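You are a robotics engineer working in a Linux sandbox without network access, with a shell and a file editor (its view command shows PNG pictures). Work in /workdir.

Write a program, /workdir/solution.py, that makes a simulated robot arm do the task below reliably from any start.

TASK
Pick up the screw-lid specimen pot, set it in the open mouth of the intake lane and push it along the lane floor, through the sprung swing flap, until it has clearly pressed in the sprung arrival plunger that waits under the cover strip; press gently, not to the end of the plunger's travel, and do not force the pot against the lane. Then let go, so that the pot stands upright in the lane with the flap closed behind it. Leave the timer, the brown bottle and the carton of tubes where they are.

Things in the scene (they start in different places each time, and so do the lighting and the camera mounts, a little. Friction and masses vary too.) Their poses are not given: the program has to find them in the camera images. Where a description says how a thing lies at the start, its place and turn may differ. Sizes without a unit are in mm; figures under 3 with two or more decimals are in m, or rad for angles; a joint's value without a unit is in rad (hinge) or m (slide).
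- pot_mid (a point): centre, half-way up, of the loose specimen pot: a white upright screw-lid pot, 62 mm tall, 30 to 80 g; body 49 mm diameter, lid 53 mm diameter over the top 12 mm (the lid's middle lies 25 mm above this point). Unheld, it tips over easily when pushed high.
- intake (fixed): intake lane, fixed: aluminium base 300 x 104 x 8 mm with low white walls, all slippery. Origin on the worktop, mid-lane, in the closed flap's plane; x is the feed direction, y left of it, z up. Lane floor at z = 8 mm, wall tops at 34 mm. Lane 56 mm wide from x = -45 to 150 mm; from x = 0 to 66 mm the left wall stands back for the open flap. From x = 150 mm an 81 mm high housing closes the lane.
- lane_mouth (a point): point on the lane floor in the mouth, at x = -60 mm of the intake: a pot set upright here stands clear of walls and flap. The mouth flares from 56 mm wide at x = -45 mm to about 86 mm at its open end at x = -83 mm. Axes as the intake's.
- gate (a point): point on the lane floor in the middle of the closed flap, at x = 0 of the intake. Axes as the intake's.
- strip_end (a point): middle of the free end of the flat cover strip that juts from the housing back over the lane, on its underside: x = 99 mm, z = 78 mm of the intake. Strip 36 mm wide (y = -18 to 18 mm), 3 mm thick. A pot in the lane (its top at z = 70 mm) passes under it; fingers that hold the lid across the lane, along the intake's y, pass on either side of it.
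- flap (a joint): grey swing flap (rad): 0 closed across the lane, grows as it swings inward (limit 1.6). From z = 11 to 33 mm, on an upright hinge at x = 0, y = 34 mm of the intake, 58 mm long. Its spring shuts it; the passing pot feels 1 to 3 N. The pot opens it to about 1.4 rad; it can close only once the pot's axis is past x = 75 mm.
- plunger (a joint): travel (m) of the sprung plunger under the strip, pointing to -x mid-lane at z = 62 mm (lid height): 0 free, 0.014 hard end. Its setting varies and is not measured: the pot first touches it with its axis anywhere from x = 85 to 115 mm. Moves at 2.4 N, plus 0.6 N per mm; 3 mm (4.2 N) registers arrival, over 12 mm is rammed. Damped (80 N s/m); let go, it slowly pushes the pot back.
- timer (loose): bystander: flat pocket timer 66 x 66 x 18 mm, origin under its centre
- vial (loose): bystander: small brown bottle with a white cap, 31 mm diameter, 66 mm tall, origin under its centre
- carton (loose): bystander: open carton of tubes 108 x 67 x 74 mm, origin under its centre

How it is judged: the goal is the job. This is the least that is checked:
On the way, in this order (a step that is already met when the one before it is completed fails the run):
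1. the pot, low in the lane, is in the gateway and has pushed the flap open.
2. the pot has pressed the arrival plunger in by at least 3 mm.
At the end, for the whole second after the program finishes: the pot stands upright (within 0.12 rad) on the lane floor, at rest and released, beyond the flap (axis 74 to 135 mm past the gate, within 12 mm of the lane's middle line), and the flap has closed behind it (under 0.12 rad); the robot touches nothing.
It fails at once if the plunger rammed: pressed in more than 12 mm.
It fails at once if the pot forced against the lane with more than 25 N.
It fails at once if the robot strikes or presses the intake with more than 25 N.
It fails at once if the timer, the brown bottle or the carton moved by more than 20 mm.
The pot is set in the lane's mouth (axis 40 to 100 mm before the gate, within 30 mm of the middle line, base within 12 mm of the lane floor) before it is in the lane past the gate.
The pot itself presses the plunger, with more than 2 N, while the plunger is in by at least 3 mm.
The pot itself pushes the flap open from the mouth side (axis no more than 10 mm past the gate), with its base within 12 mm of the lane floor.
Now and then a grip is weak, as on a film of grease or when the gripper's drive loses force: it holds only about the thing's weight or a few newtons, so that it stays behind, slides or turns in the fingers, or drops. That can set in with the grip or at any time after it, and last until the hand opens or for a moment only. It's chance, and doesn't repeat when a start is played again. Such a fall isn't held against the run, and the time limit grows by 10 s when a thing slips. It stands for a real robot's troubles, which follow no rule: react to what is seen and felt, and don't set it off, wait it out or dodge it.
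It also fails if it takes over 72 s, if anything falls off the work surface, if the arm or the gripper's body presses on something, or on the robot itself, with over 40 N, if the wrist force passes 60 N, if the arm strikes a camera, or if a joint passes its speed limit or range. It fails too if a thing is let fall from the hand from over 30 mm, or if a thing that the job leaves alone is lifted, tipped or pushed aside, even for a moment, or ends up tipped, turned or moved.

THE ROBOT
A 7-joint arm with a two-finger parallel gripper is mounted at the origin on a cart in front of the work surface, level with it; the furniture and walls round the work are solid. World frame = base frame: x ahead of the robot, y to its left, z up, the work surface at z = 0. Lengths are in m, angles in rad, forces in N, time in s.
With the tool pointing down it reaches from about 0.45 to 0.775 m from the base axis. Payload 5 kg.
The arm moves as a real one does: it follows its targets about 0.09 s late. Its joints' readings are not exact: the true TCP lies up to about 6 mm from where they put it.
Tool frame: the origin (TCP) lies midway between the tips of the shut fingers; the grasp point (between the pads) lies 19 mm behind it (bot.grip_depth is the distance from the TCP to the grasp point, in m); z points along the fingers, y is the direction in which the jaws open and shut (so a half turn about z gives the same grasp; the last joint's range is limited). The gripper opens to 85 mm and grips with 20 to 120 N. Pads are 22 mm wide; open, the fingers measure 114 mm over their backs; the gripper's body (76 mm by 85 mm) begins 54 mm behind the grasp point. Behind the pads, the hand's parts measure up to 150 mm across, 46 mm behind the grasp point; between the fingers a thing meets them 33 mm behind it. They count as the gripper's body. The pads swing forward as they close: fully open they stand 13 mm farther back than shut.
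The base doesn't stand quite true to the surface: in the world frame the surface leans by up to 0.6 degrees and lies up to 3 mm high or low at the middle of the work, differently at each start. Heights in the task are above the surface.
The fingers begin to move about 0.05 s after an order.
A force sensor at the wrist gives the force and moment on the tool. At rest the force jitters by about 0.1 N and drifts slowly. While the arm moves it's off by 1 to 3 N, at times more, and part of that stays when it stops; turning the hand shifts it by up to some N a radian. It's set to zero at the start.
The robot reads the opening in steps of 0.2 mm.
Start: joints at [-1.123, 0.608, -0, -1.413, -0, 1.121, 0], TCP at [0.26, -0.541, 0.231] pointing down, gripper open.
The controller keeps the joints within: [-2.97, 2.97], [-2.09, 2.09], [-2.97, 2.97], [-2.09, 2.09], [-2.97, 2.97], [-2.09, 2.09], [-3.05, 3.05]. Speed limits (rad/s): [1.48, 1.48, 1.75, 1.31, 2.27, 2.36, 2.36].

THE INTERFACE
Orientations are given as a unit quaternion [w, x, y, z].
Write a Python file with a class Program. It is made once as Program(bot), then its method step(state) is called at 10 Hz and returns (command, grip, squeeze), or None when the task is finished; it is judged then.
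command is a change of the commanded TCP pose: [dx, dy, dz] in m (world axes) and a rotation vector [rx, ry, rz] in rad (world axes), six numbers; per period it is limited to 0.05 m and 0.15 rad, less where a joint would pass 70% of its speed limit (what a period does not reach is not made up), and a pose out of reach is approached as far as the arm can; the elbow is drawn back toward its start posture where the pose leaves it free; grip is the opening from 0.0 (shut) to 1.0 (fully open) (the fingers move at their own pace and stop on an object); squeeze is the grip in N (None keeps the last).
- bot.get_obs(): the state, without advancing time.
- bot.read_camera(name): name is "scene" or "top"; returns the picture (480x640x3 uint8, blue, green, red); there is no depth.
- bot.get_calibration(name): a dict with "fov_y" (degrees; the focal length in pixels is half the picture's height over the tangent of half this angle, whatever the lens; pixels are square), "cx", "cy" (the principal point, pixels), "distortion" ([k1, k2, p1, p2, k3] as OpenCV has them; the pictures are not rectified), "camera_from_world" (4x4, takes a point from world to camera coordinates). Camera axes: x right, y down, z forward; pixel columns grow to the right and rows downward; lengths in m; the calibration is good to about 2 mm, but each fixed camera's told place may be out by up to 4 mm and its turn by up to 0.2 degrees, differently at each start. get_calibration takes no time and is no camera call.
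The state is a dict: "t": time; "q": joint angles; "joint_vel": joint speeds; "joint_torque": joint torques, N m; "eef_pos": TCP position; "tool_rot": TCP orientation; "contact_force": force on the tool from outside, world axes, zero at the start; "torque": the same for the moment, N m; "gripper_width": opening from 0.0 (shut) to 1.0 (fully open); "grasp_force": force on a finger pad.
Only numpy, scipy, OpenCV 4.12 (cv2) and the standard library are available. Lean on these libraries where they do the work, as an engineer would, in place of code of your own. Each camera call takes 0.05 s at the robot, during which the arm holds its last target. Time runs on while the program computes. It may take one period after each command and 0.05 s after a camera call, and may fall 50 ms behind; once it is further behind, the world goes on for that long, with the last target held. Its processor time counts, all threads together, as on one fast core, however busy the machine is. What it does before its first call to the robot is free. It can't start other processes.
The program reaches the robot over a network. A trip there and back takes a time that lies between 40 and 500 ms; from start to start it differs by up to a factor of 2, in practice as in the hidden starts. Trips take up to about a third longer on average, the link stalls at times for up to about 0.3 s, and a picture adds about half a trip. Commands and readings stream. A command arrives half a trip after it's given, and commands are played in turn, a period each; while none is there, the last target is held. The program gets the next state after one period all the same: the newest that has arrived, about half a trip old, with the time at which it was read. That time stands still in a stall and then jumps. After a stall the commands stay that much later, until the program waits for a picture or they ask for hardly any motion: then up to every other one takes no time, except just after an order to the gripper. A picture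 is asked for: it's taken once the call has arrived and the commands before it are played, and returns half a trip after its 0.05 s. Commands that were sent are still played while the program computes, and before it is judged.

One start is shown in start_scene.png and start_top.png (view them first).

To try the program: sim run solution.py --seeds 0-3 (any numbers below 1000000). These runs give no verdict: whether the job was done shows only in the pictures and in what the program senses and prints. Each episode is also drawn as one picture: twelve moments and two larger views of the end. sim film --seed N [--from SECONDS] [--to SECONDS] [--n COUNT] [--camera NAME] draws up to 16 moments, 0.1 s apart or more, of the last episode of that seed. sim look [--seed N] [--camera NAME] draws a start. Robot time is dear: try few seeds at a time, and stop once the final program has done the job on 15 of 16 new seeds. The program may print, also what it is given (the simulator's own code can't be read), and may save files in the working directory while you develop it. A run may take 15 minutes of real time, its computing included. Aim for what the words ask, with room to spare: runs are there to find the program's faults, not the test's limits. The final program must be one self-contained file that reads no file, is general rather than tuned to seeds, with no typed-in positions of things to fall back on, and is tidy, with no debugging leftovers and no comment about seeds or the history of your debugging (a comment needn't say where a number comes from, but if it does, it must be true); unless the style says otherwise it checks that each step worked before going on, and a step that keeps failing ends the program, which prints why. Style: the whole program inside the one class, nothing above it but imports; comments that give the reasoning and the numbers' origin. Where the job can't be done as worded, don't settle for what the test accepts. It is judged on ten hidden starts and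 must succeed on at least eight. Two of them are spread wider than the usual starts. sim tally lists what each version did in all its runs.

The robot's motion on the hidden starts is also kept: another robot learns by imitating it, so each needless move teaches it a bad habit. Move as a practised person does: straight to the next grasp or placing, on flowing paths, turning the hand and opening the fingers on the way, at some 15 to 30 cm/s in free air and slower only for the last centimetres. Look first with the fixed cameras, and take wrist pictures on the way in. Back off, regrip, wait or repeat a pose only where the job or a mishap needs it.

View /workdir/start_scene.png

View /workdir/start_top.png

```bash
cd /workdir; ls -la; sim --help; sim run --help; sim look --help; sim film --help; nproc; python3 -V
```

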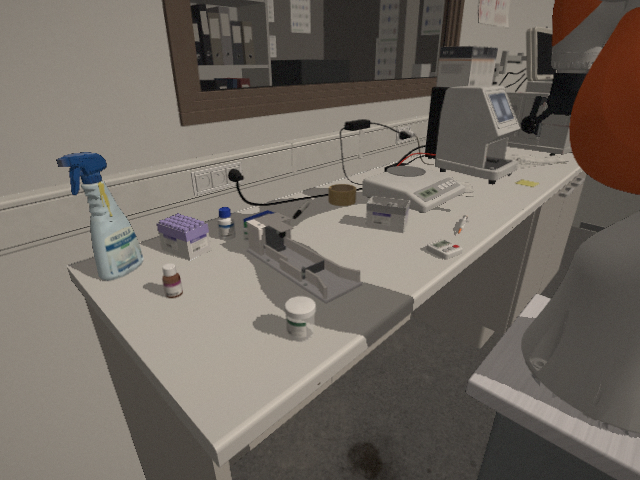

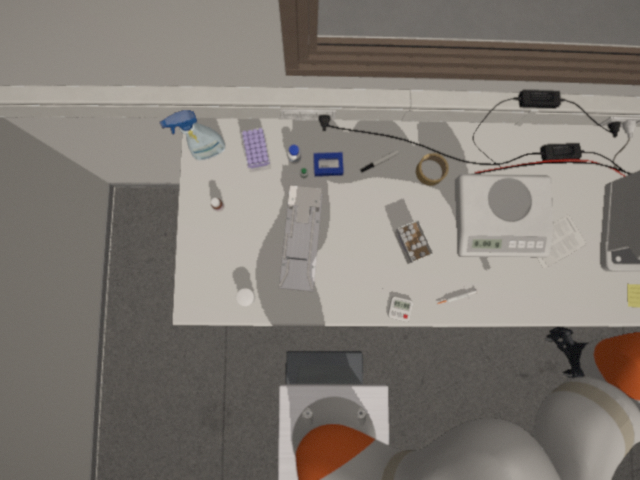

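```text
total 844
drwxr-xr-x  3 agent agent   4096 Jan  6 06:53 .
drwxr-xr-x 23 root  root    4096 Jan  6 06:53 ..
drwxr-xr-x  2 agent agent   4096 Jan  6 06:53 pics
-rw-r--r--  1 agent agent 471493 Jan  1  1970 start_scene.png
-rw-r--r--  1 agent agent 376470 Jan  1  1970 start_top.png
usage: sim [-h] {run,look,film,tally} ...

positional arguments:
  {run,look,film,tally}

options:
  -h, --help            show this help message and exit
usage: sim run [-h] [--seeds SEEDS] [--film] program

positional arguments:
  program

options:
  -h, --help     show this help message and exit
  --seeds SEEDS
  --film
usage: sim look [-h] [--seed SEED] [--camera CAMERA]

options:
  -h, --help       show this help message and exit
  --seed SEED
  --camera CAMERA
usage: sim film [-h] [--seed SEED] [--from START] [--to STOP] [--n N]
                [--camera CAMERA]

options:
  -h, --help       show this help message and exit
  --seed SEED
  --from START
  --to STOP
  --n N
  --camera CAMERA
4
Python 3.13.15
```

```bash
cd /workdir; mkdir -p data; cat > probe.py <<'E'
import numpy as np, cv2, pickle, os, glob
class Program:
    def __init__(s,bot):
        s.bot=bot
    def step(s,st):
        b=s.bot
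        n=len(glob.glob('/workdir/data/p*.pkl'))
        d={'st':st}
        for c in('scene','top'):
            d[c]=b.read_camera(c); d[c+'_cal']=b.get_calibration(c)
        d['st2']=b.get_obs()
        print(st, d['scene_cal'], d['top_cal'], d['st2']['t'], b.grip_depth, [a for a in dir(b) if a[0]!='_'])
        pickle.dump(d,open('/workdir/data/p%.6f.pkl'%np.array(d['top_cal']['camera_from_world'])[0,3],'wb'))
        return None
E
time sim run probe.py --seeds 0-1; ls data pics; sim look --seed 2; sim tally
```

```text
seed 0: ran (1.92 s)
  peaks (forces smoothed over 0.04 s; joint_speed as a share of its limit): {'wrist_N': 0.04, 'joint_speed': 0.0}
  printed:
    {'t': 0.0, 'q': array([-1.12300147e+00,  6.07799474e-01,  2.89777431e-06, -1.41319895e+00,
           -1.05256534e-07,  1.12059616e+00,  2.84212276e-06]), 'joint_vel': array([-0.00281876, -0.00152244, -0.00320391, -0.00045364,  0.00195474,
            0.00488783,  0.00034434]), 'joint_torque': array([-1.27728814e-01, -5.83373127e+01, -5.57908873e-01,  2.39202517e+01,
           -6.49980462e-01, -1.02859800e-02,  6.26262981e-03]), 'eef_pos': array([ 0.25978414, -0.54083211,  0.23132179]), 'tool_rot': array([-1.17334695e-06,  8.46456875e-01, -5.32457283e-01, -4.00350754e-07]), 'contact_force': array([0., 0., 0.]), 'torque': array([-0.00446669, -0.00288922, -0.00671861]), 'grasp_force': 0.0, 'gripper_width': 1.0009953161592504} {'fov_y': 65.23823987613005, 'cx': 320.92584585554687, 'cy': 234.35847102507972, 'distortion': array([-0.03024983,  0.        ,  0.        ,  0.        ,  0.        ]), 'camera_from_world': array([[-0.74030077, -0.6716926 , -0.02799669,  0.44047641],
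           [-0.26081055,  0.32533482, -0.90891975,  0.19413998],
           [ 0.61962297, -0.66557216, -0.41603014,  0.56655675],
           [ 0.        ,  0.        ,  0.        ,  1.        ]])} {'fov_y': 55.17102467777342, 'cx': 318.756287990846, 'cy': 239.62446023382574, 'distortion': array([-0.04149641,  0.        ,  0.        ,  0.        ,  0.        ]), 'camera_from_world': array([[ 0.00406795, -0.99998587, -0.00342348,  0.07874672],
           [-0.99196646, -0.00360242, -0.12644988,  0.58314182],
           [ 0.12643576,  0.00391037, -0.99196709,  1.3182941 ],
           [ 0.        ,  0.        ,  0.        ,  1.        ]])} 0.5417 0.0187 ['PlanningError', 'get_calibration', 'get_obs', 'grip_depth', 'read_camera']
seed 1: ran (1.67 s)
  peaks (forces smoothed over 0.04 s; joint_speed as a share of its limit): {'wrist_N': 0.03, 'joint_speed': 0.0}
  printed:
    {'t': 0.0, 'q': array([-1.12299953e+00,  6.07800983e-01,  3.13573991e-07, -1.41320087e+00,
            5.07997912e-07,  1.12060076e+00, -7.88385208e-07]), 'joint_vel': array([-0.00293459, -0.00014639,  0.00361653,  0.00286072,  0.0019737 ,
            0.00271692,  0.00145963]), 'joint_torque': array([ 4.55500276e-01, -5.83958942e+01, -2.78579621e-01,  2.39005370e+01,
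           -6.18201705e-01, -2.27754734e-03,  6.18523547e-03]), 'eef_pos': array([ 0.25978295, -0.54082993,  0.23132019]), 'tool_rot': array([-2.92100030e-06,  8.46457723e-01, -5.32455936e-01, -4.04591990e-06]), 'contact_force': array([0., 0., 0.]), 'torque': array([ 0.00662999, -0.01516911,  0.00448793]), 'grasp_force': 0.0, 'gripper_width': 1.0009953161592504} {'fov_y': 65.23823987613005, 'cx': 320.92584585554687, 'cy': 234.35847102507972, 'distortion': array([-0.03024983,  0.        ,  0.        ,  0.        ,  0.        ]), 'camera_from_world': array([[-0.71004481, -0.7041533 ,  0.00212099,  0.47437532],
           [-0.29898878,  0.29876053, -0.90628244,  0.21215592],
           [ 0.6375281 , -0.64413529, -0.4226673 ,  0.5581543 ],
           [ 0.        ,  0.        ,  0.        ,  1.        ]])} {'fov_y': 55.17102467777342, 'cx': 318.756287990846, 'cy': 239.62446023382574, 'distortion': array([-0.04149641,  0.        ,  0.        ,  0.        ,  0.        ]), 'camera_from_world': array([[-0.01924241, -0.99979241,  0.00669843,  0.07162569],
           [-0.99541151,  0.01852915, -0.09387538,  0.55084898],
           [ 0.09373178, -0.00847408, -0.99556142,  1.33181404],
           [ 0.        ,  0.        ,  0.        ,  1.        ]])} 0.3333 0.0187 ['PlanningError', 'get_calibration', 'get_obs', 'grip_depth', 'read_camera']
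2 run
data:
p0.071626.pkl
p0.078747.pkl

pics:
picture: /workdir/pics/look_1.png
version 1, probe.py: 2 runs, on seeds 0-1; peak wrist force 0 N, highest fall 0 mm, largest shift of a thing to be left alone 0 mm
The program as it stands hasn't run.

real	0m9.693s
user	0m0.031s
sys	0m0.004s
```

```bash
cd /workdir; ls -la pics; python3 -c "
import cv2,pickle,glob,numpy as np
print(cv2.imread('pics/look_1.png').shape)
for i,f in enumerate(sorted(glob.glob('data/p*.pkl'))):
    d=pickle.load(open(f,'rb'))
    a=cv2.resize(d['scene'][170:370,170:450],None,fx=4,fy=4,interpolation=cv2.INTER_CUBIC)
    b=cv2.resize(d['top'][140:340,200:400],None,fx=4,fy=4,interpolation=cv2.INTER_CUBIC)
    cv2.imwrite('z%d.png'%i,np.hstack([a,b]))
"
```

View /workdir/pics/look_1.png

View /workdir/z0.png

View /workdir/z1.png

```text
total 472
drwxr-xr-x 2 agent agent   4096 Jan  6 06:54 .
drwxr-xr-x 4 agent agent   4096 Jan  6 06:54 ..
-rw-r--r-- 1 agent agent 473156 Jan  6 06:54 look_1.png
(480, 640, 3)
```

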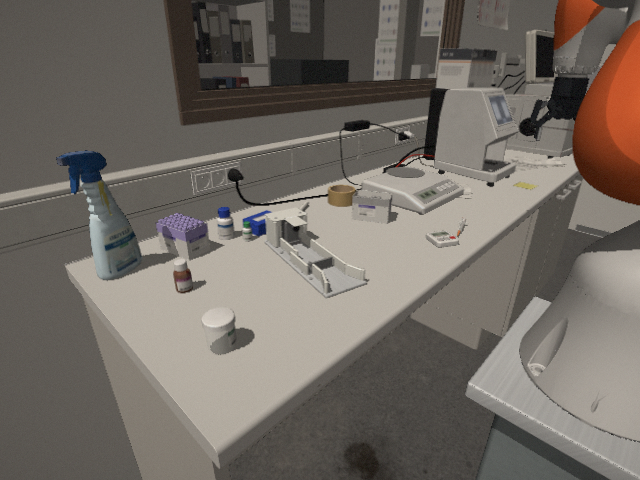

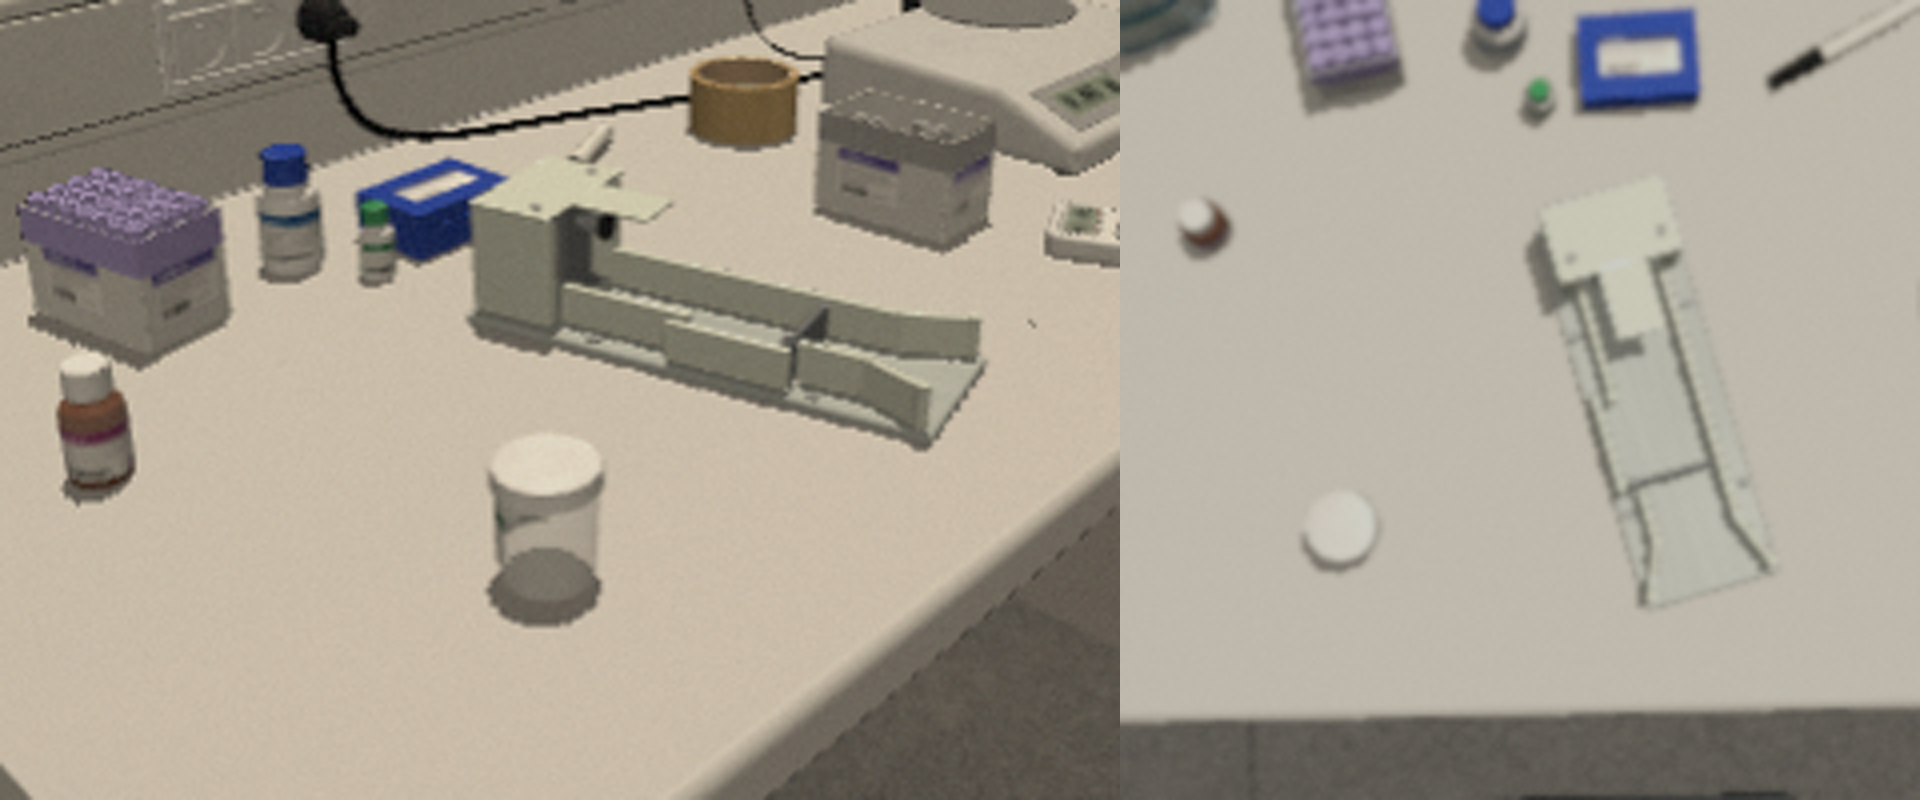

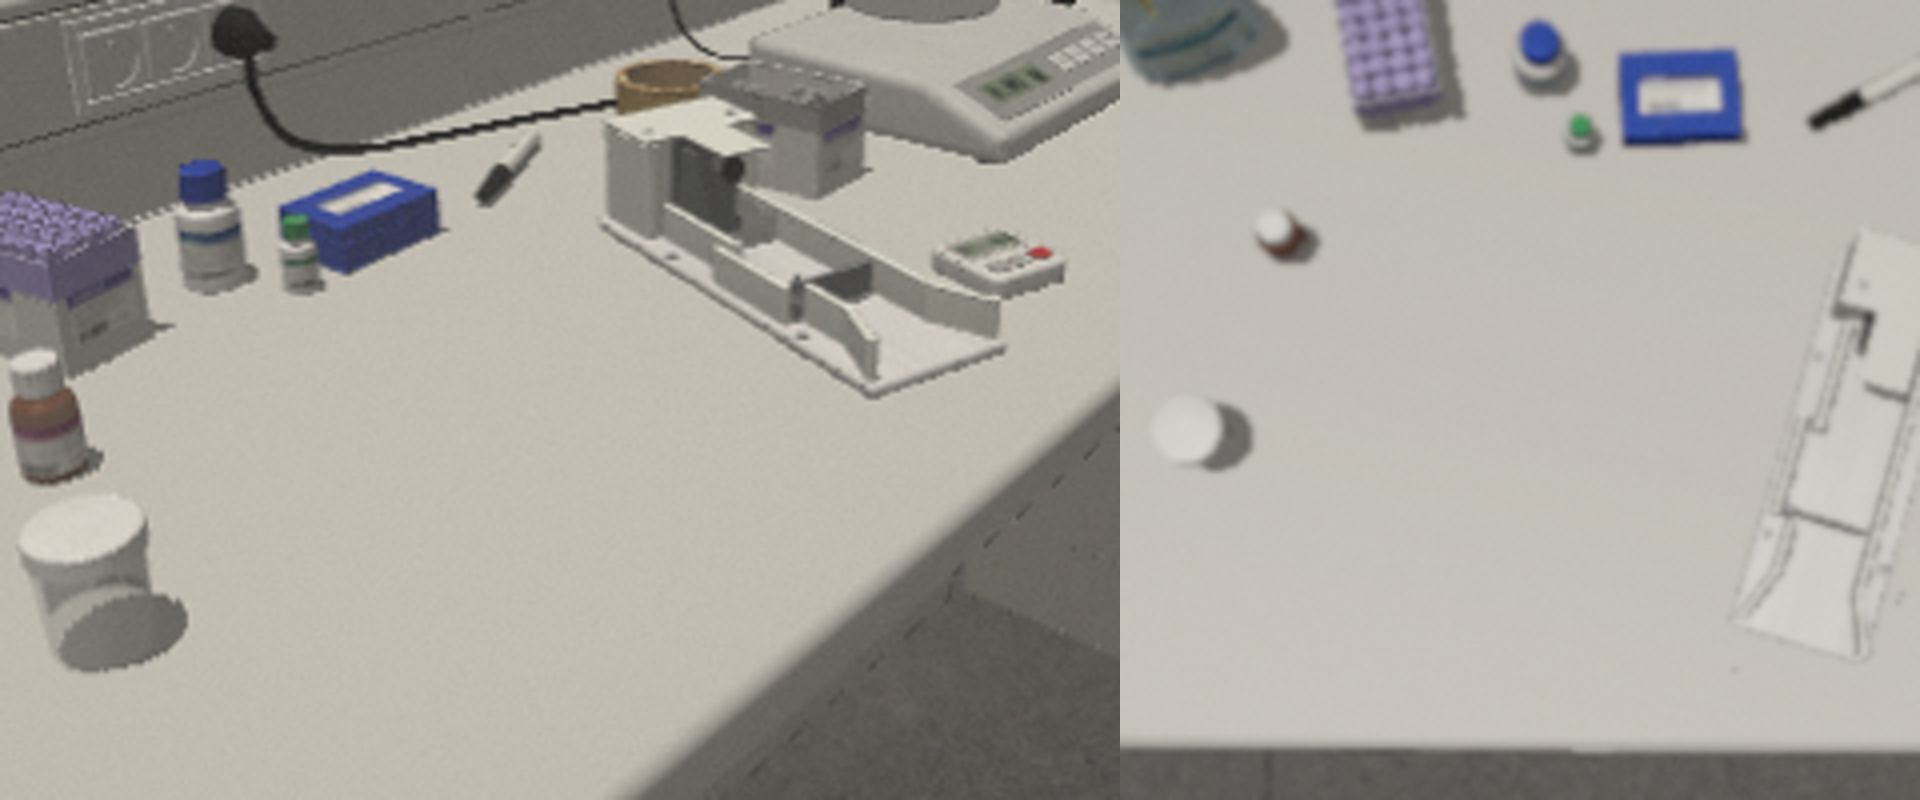

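```bash
cd /workdir; sed -i 's/^        print(st.*/        print(d["st2"]["t"], np.array(d["top_cal"]["camera_from_world"])[0,3])/' probe.py; sim run probe.py --seeds 2-23 > probe.log; python3 - <<'E'
import re,os
t=open('probe.log').read()
os.rename('data/p0.078747.pkl','data/s00.pkl');os.rename('data/p0.071626.pkl','data/s01.pkl')
for s,tt,k in re.findall(r'seed (\d+):.*?printed:\s+(\S+) (\S+)',t,re.S):
    print(s,tt); os.rename('data/p%.6f.pkl'%float(k),'data/s%02d.pkl'%int(s))
import cv2,pickle,numpy as np
for c,sl in(('top',np.s_[130:340,160:480]),('scene',np.s_[170:400,130:490])):
    ims=[pickle.load(open('data/s%02d.pkl'%i,'rb'))[c][sl] for i in range(24)]
    cv2.imwrite(c+'_all.png',cv2.resize(np.vstack([np.hstack(ims[i:i+4]) for i in range(0,24,4)]),None,fx=1.4,fy=1.4,interpolation=cv2.INTER_CUBIC))
E
```

View /workdir/top_all.png

View /workdir/scene_all.png

```text
2 0.3583
3 0.3333
4 0.3333
5 0.375
6 0.5167
7 0.3417
8 0.3833
9 0.5333
10 0.4917
11 0.5167
12 0.4167
13 0.3833
14 0.4333
15 0.4083
16 0.4333
17 0.45
18 0.5667
19 0.5083
20 0.4917
21 0.4
22 0.4917
23 0.45
```

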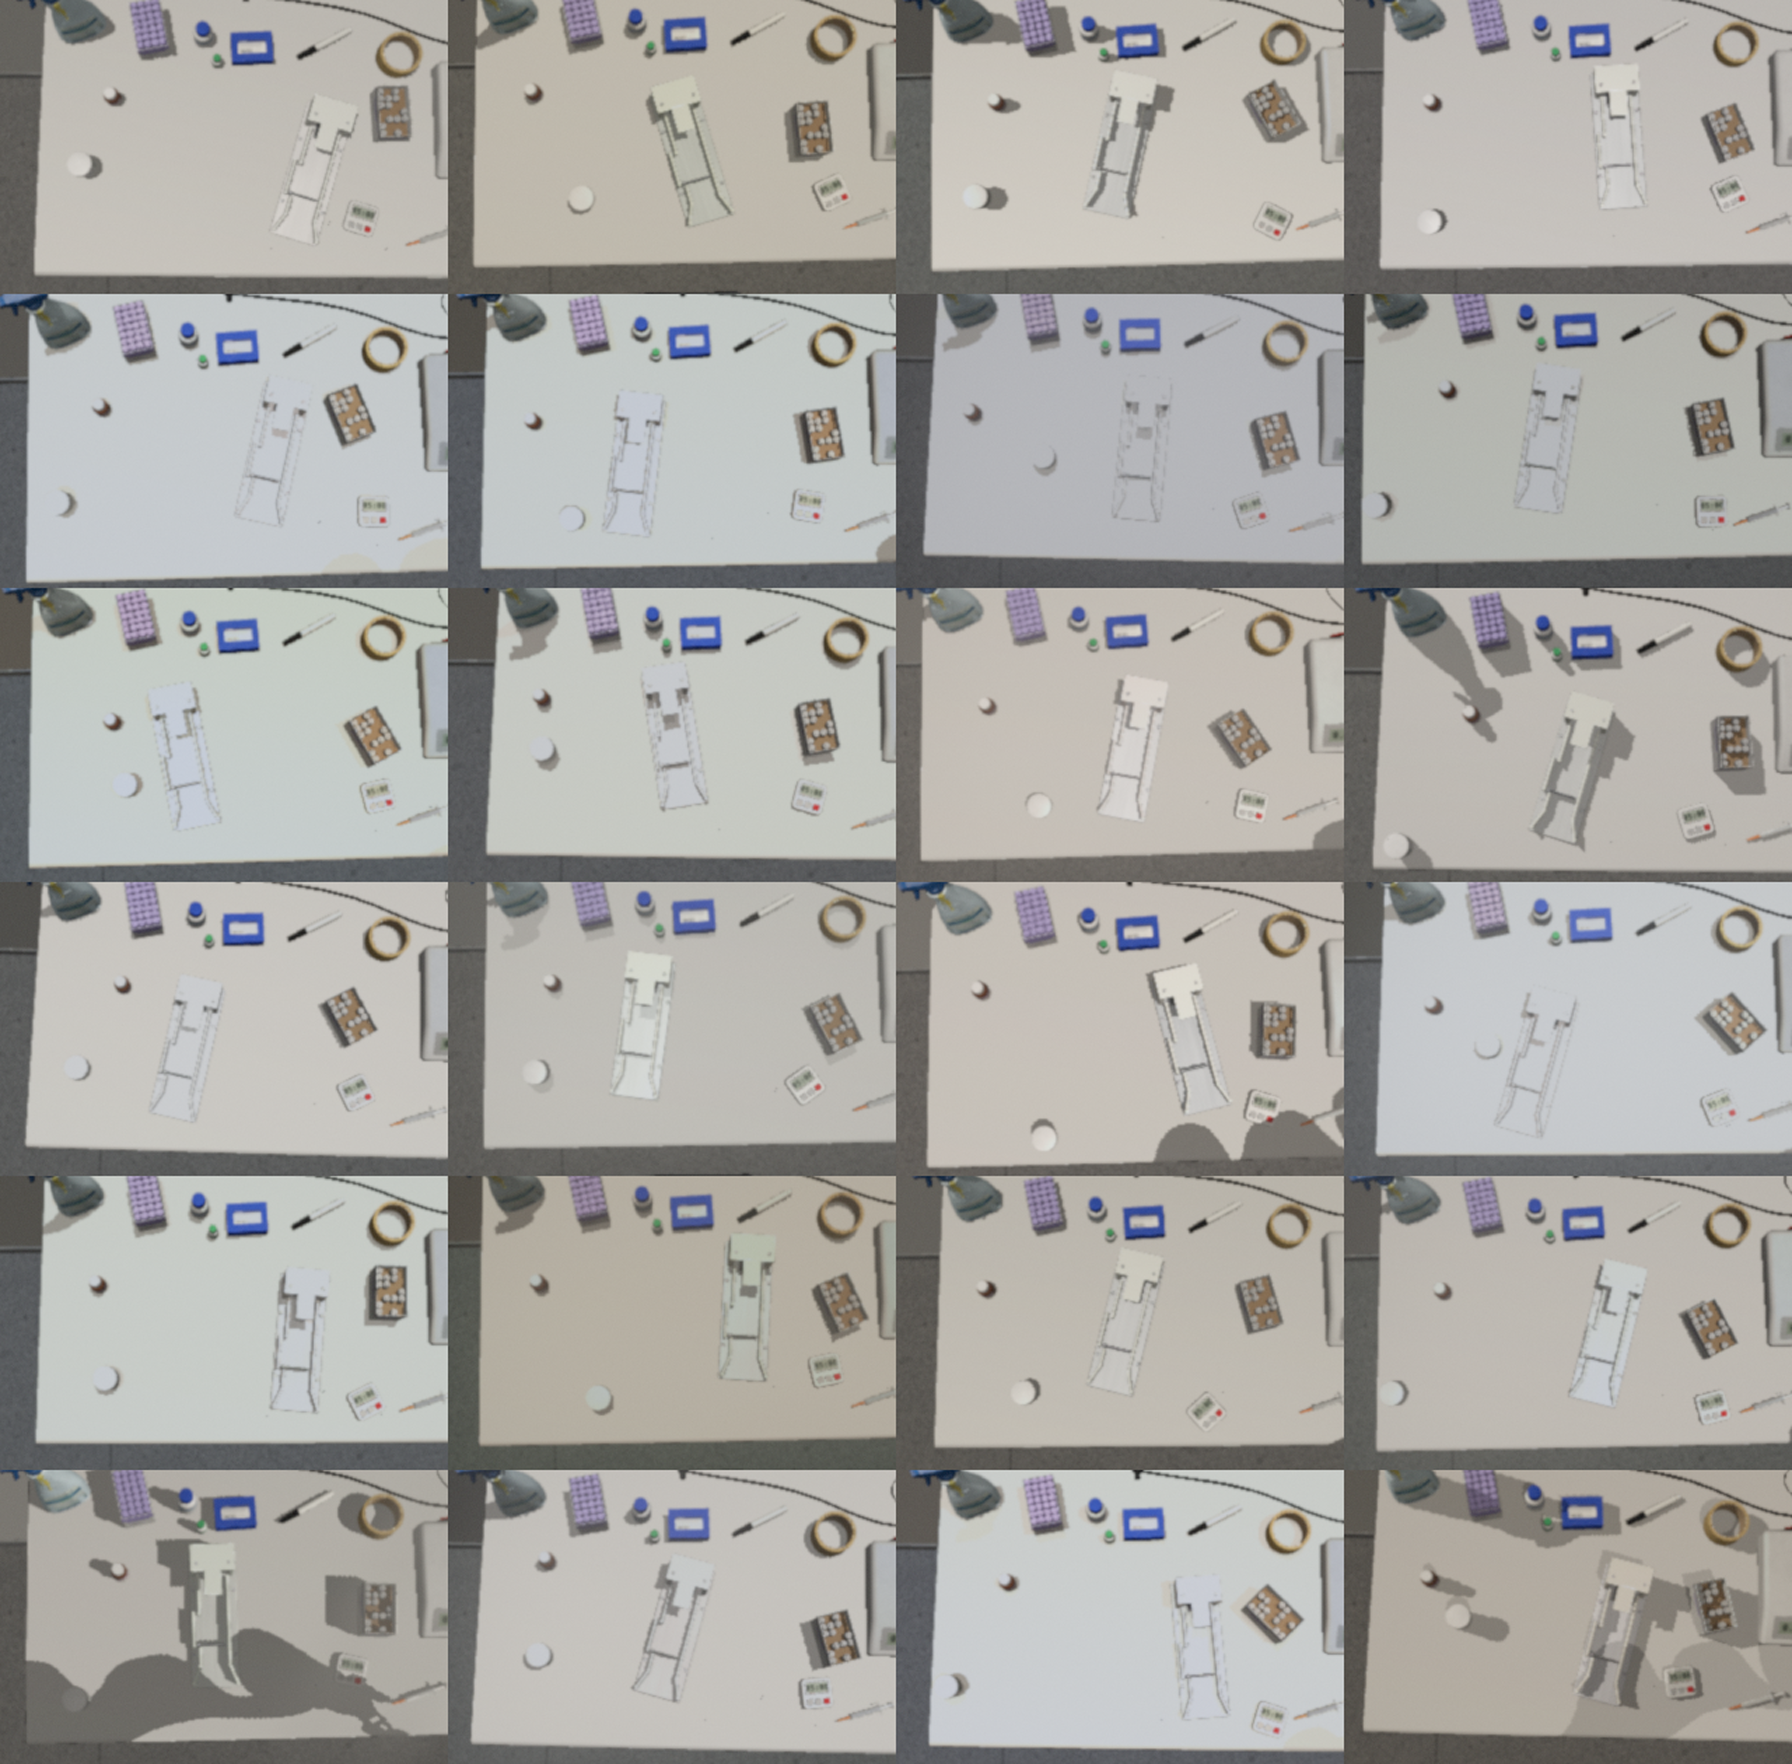

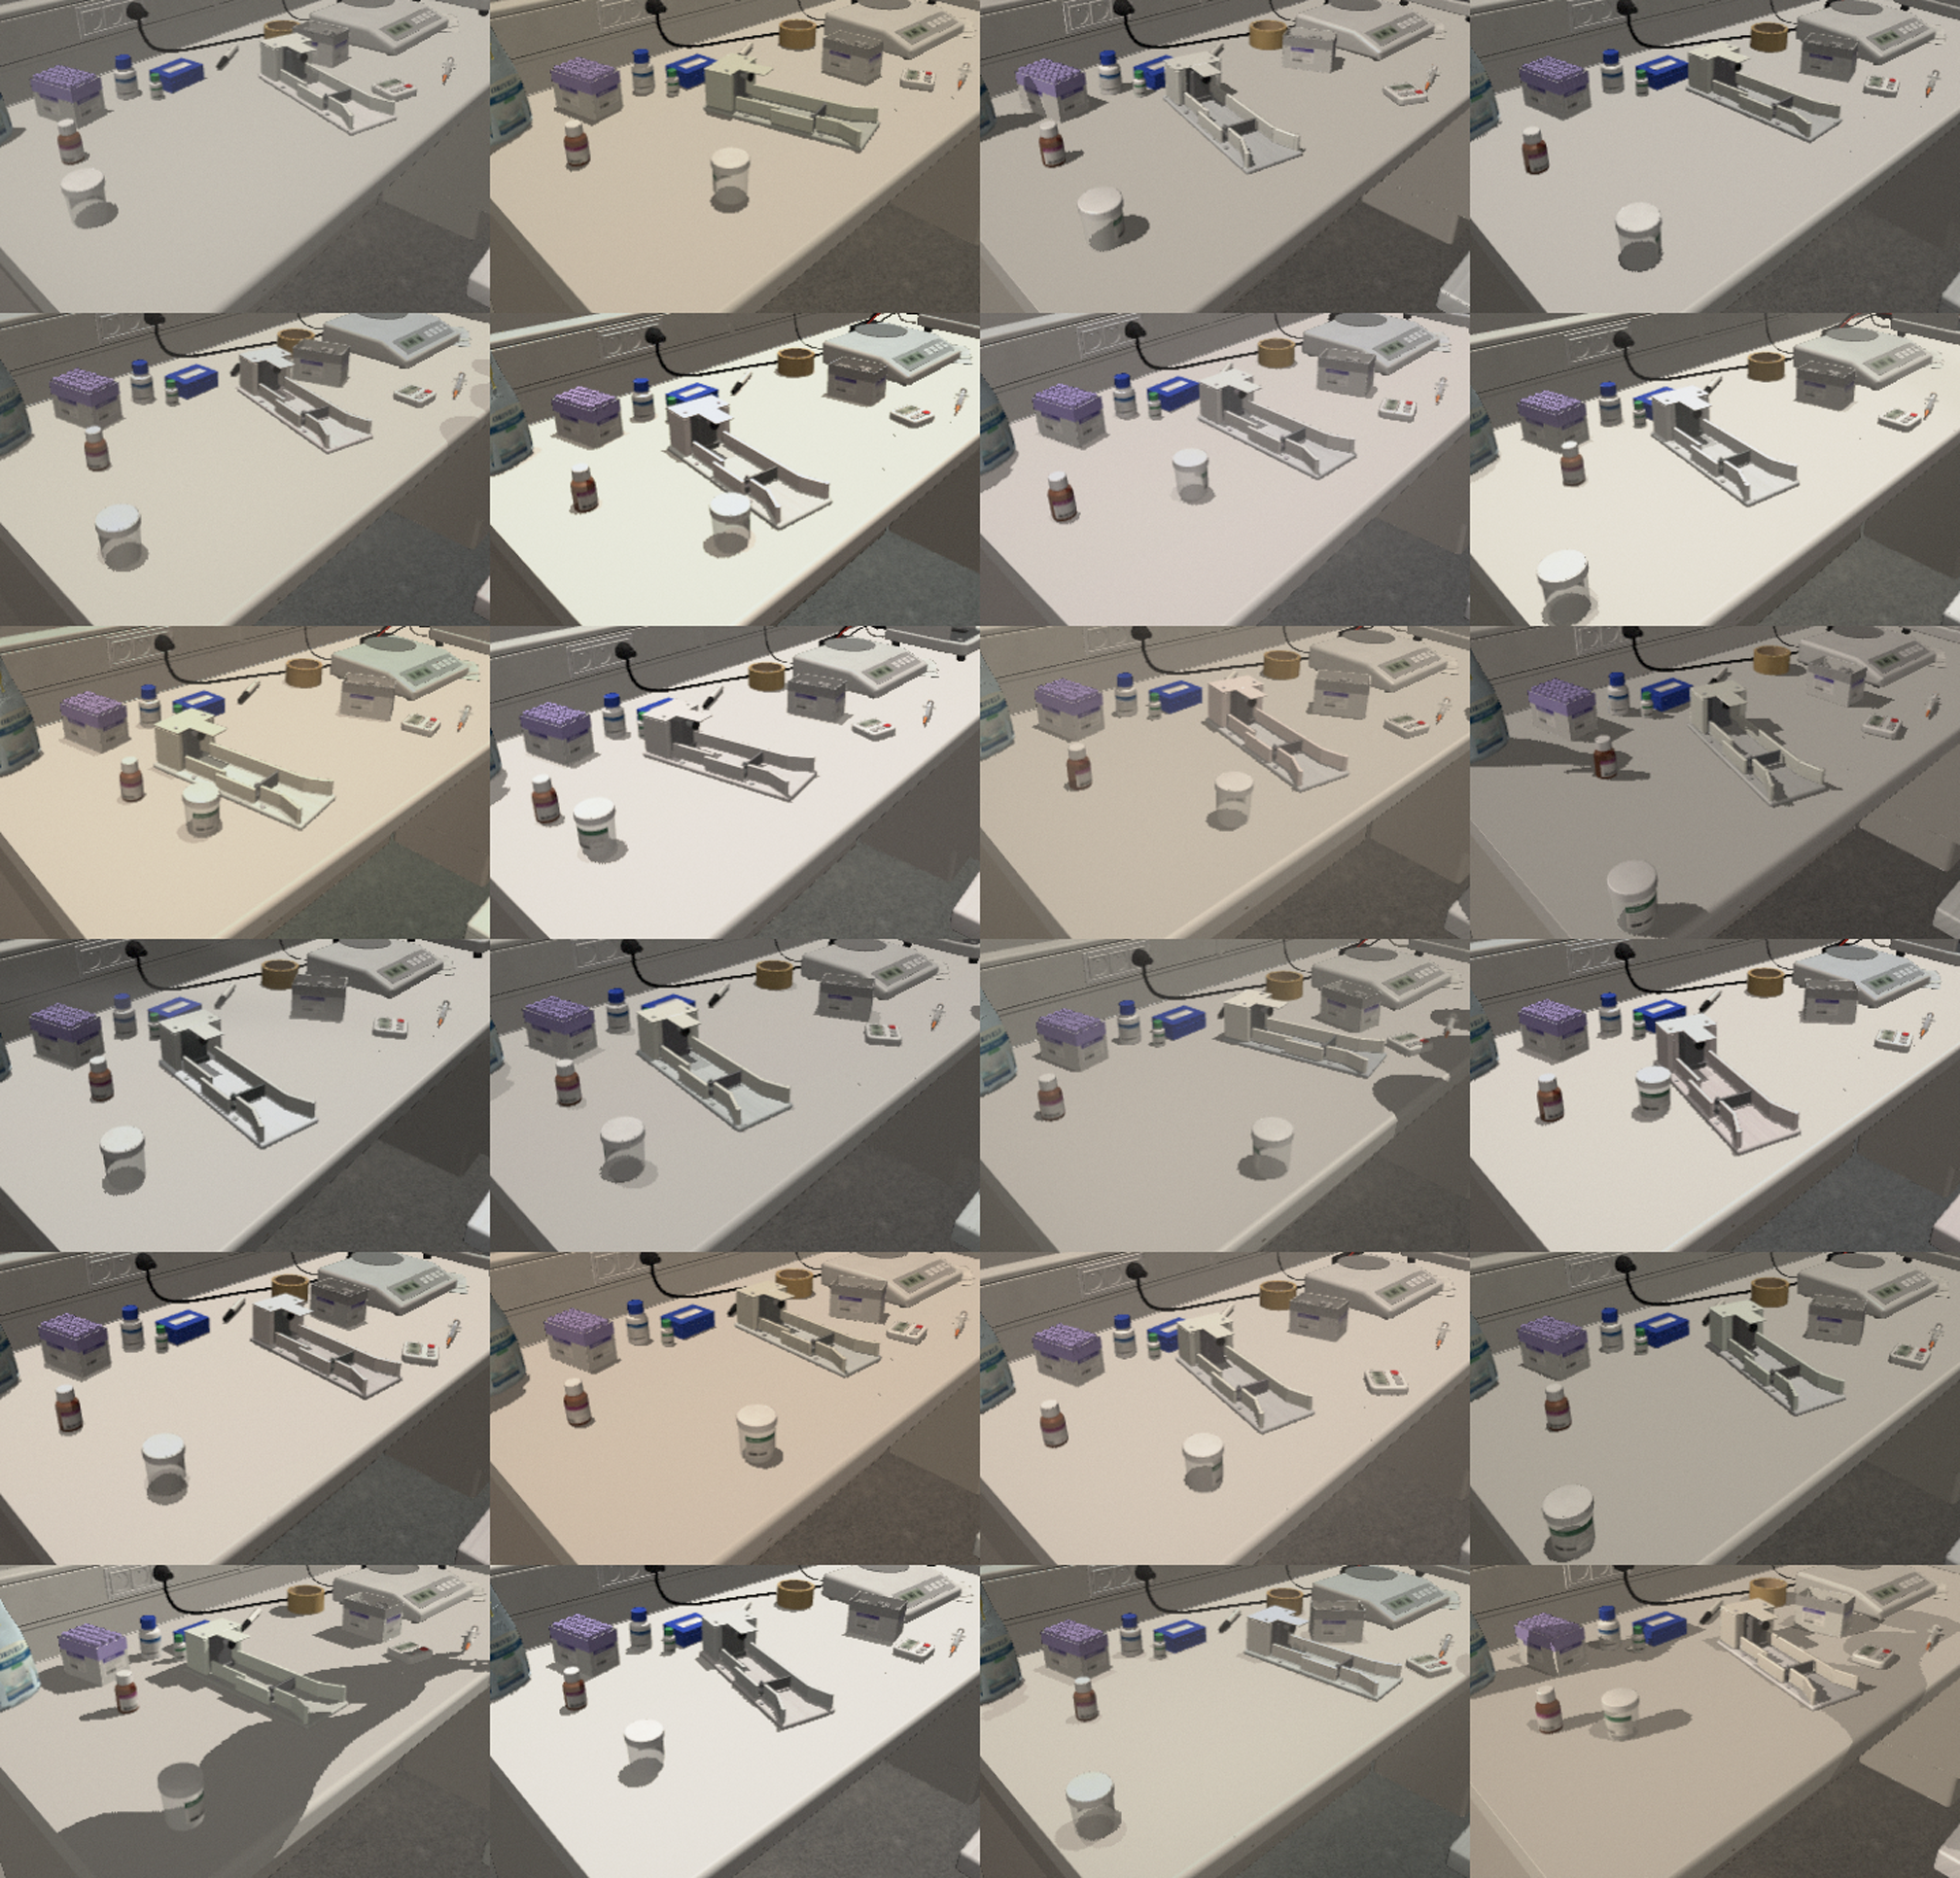

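```bash
cd /workdir; cat > v0.py <<'E'
import numpy as np, cv2, pickle, time
from scipy import ndimage, optimize
def load(i): return pickle.load(open('data/s%02d.pkl'%i,'rb'))
def proj(cal,P):
    T=np.array(cal['camera_from_world']); p=P@T[:3,:3].T+T[:3,3]
    u=p[...,:2]/p[...,2:]; r=(u*u).sum(-1,keepdims=True); k=cal['distortion']
    f=240/np.tan(np.radians(cal['fov_y'])/2)
    return u*(1+k[0]*r)*f+[cal['cx'],cal['cy']]
def eye(cal):
    T=np.array(cal['camera_from_world']); return -T[:3,:3].T@T[:3,3]
def Rz(a): return np.array([[np.cos(a),-np.sin(a),0],[np.sin(a),np.cos(a),0],[0,0,1]])
def rect(img,cal,pose,z,res=.0005,xr=(-.12,.25),yr=(-.08,.08)):
    X,Y=np.meshgrid(np.arange(*xr,res),np.arange(yr[1],yr[0],-res))
    P=np.stack([X,Y,X*0+z],-1)@Rz(pose[3]).T+pose[:3]
    return cv2.remap(img,proj(cal,P).astype('f4'),None,cv2.INTER_CUBIC)
if __name__=='__main__':
    d=load(1)
    print(eye(d['top_cal']),eye(d['scene_cal']))
    ims=[]
    for i in (5,15,8,9):
        d=load(i)
        ims.append(cv2.resize(d['scene'][195:315,235:395],None,fx=6,fy=6,interpolation=cv2.INTER_CUBIC))
    cv2.imwrite('z0.png',np.vstack([np.hstack(ims[:2]),np.hstack(ims[2:])]))
    ims=[]
    for i in (1,14,16,11):
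        d=load(i)
        a=rect(d['top'],d['top_cal'],np.zeros(4),0.008,.001,(.3,.85),(-.35,.45))
        for x in np.arange(.3,.85,.05): cv2.line(a,(int((x-.3)*1000+.5),0),(int((x-.3)*1000+.5),10),(0,0,255))
        ims.append(a)
    cv2.imwrite('z1.png',np.hstack(ims))
E
python3 v0.py
```

View /workdir/z0.png

View /workdir/z1.png

```text
[0.42486637 0.07268997 1.37713406] [0.04442092 0.63017602 0.42718061]
```

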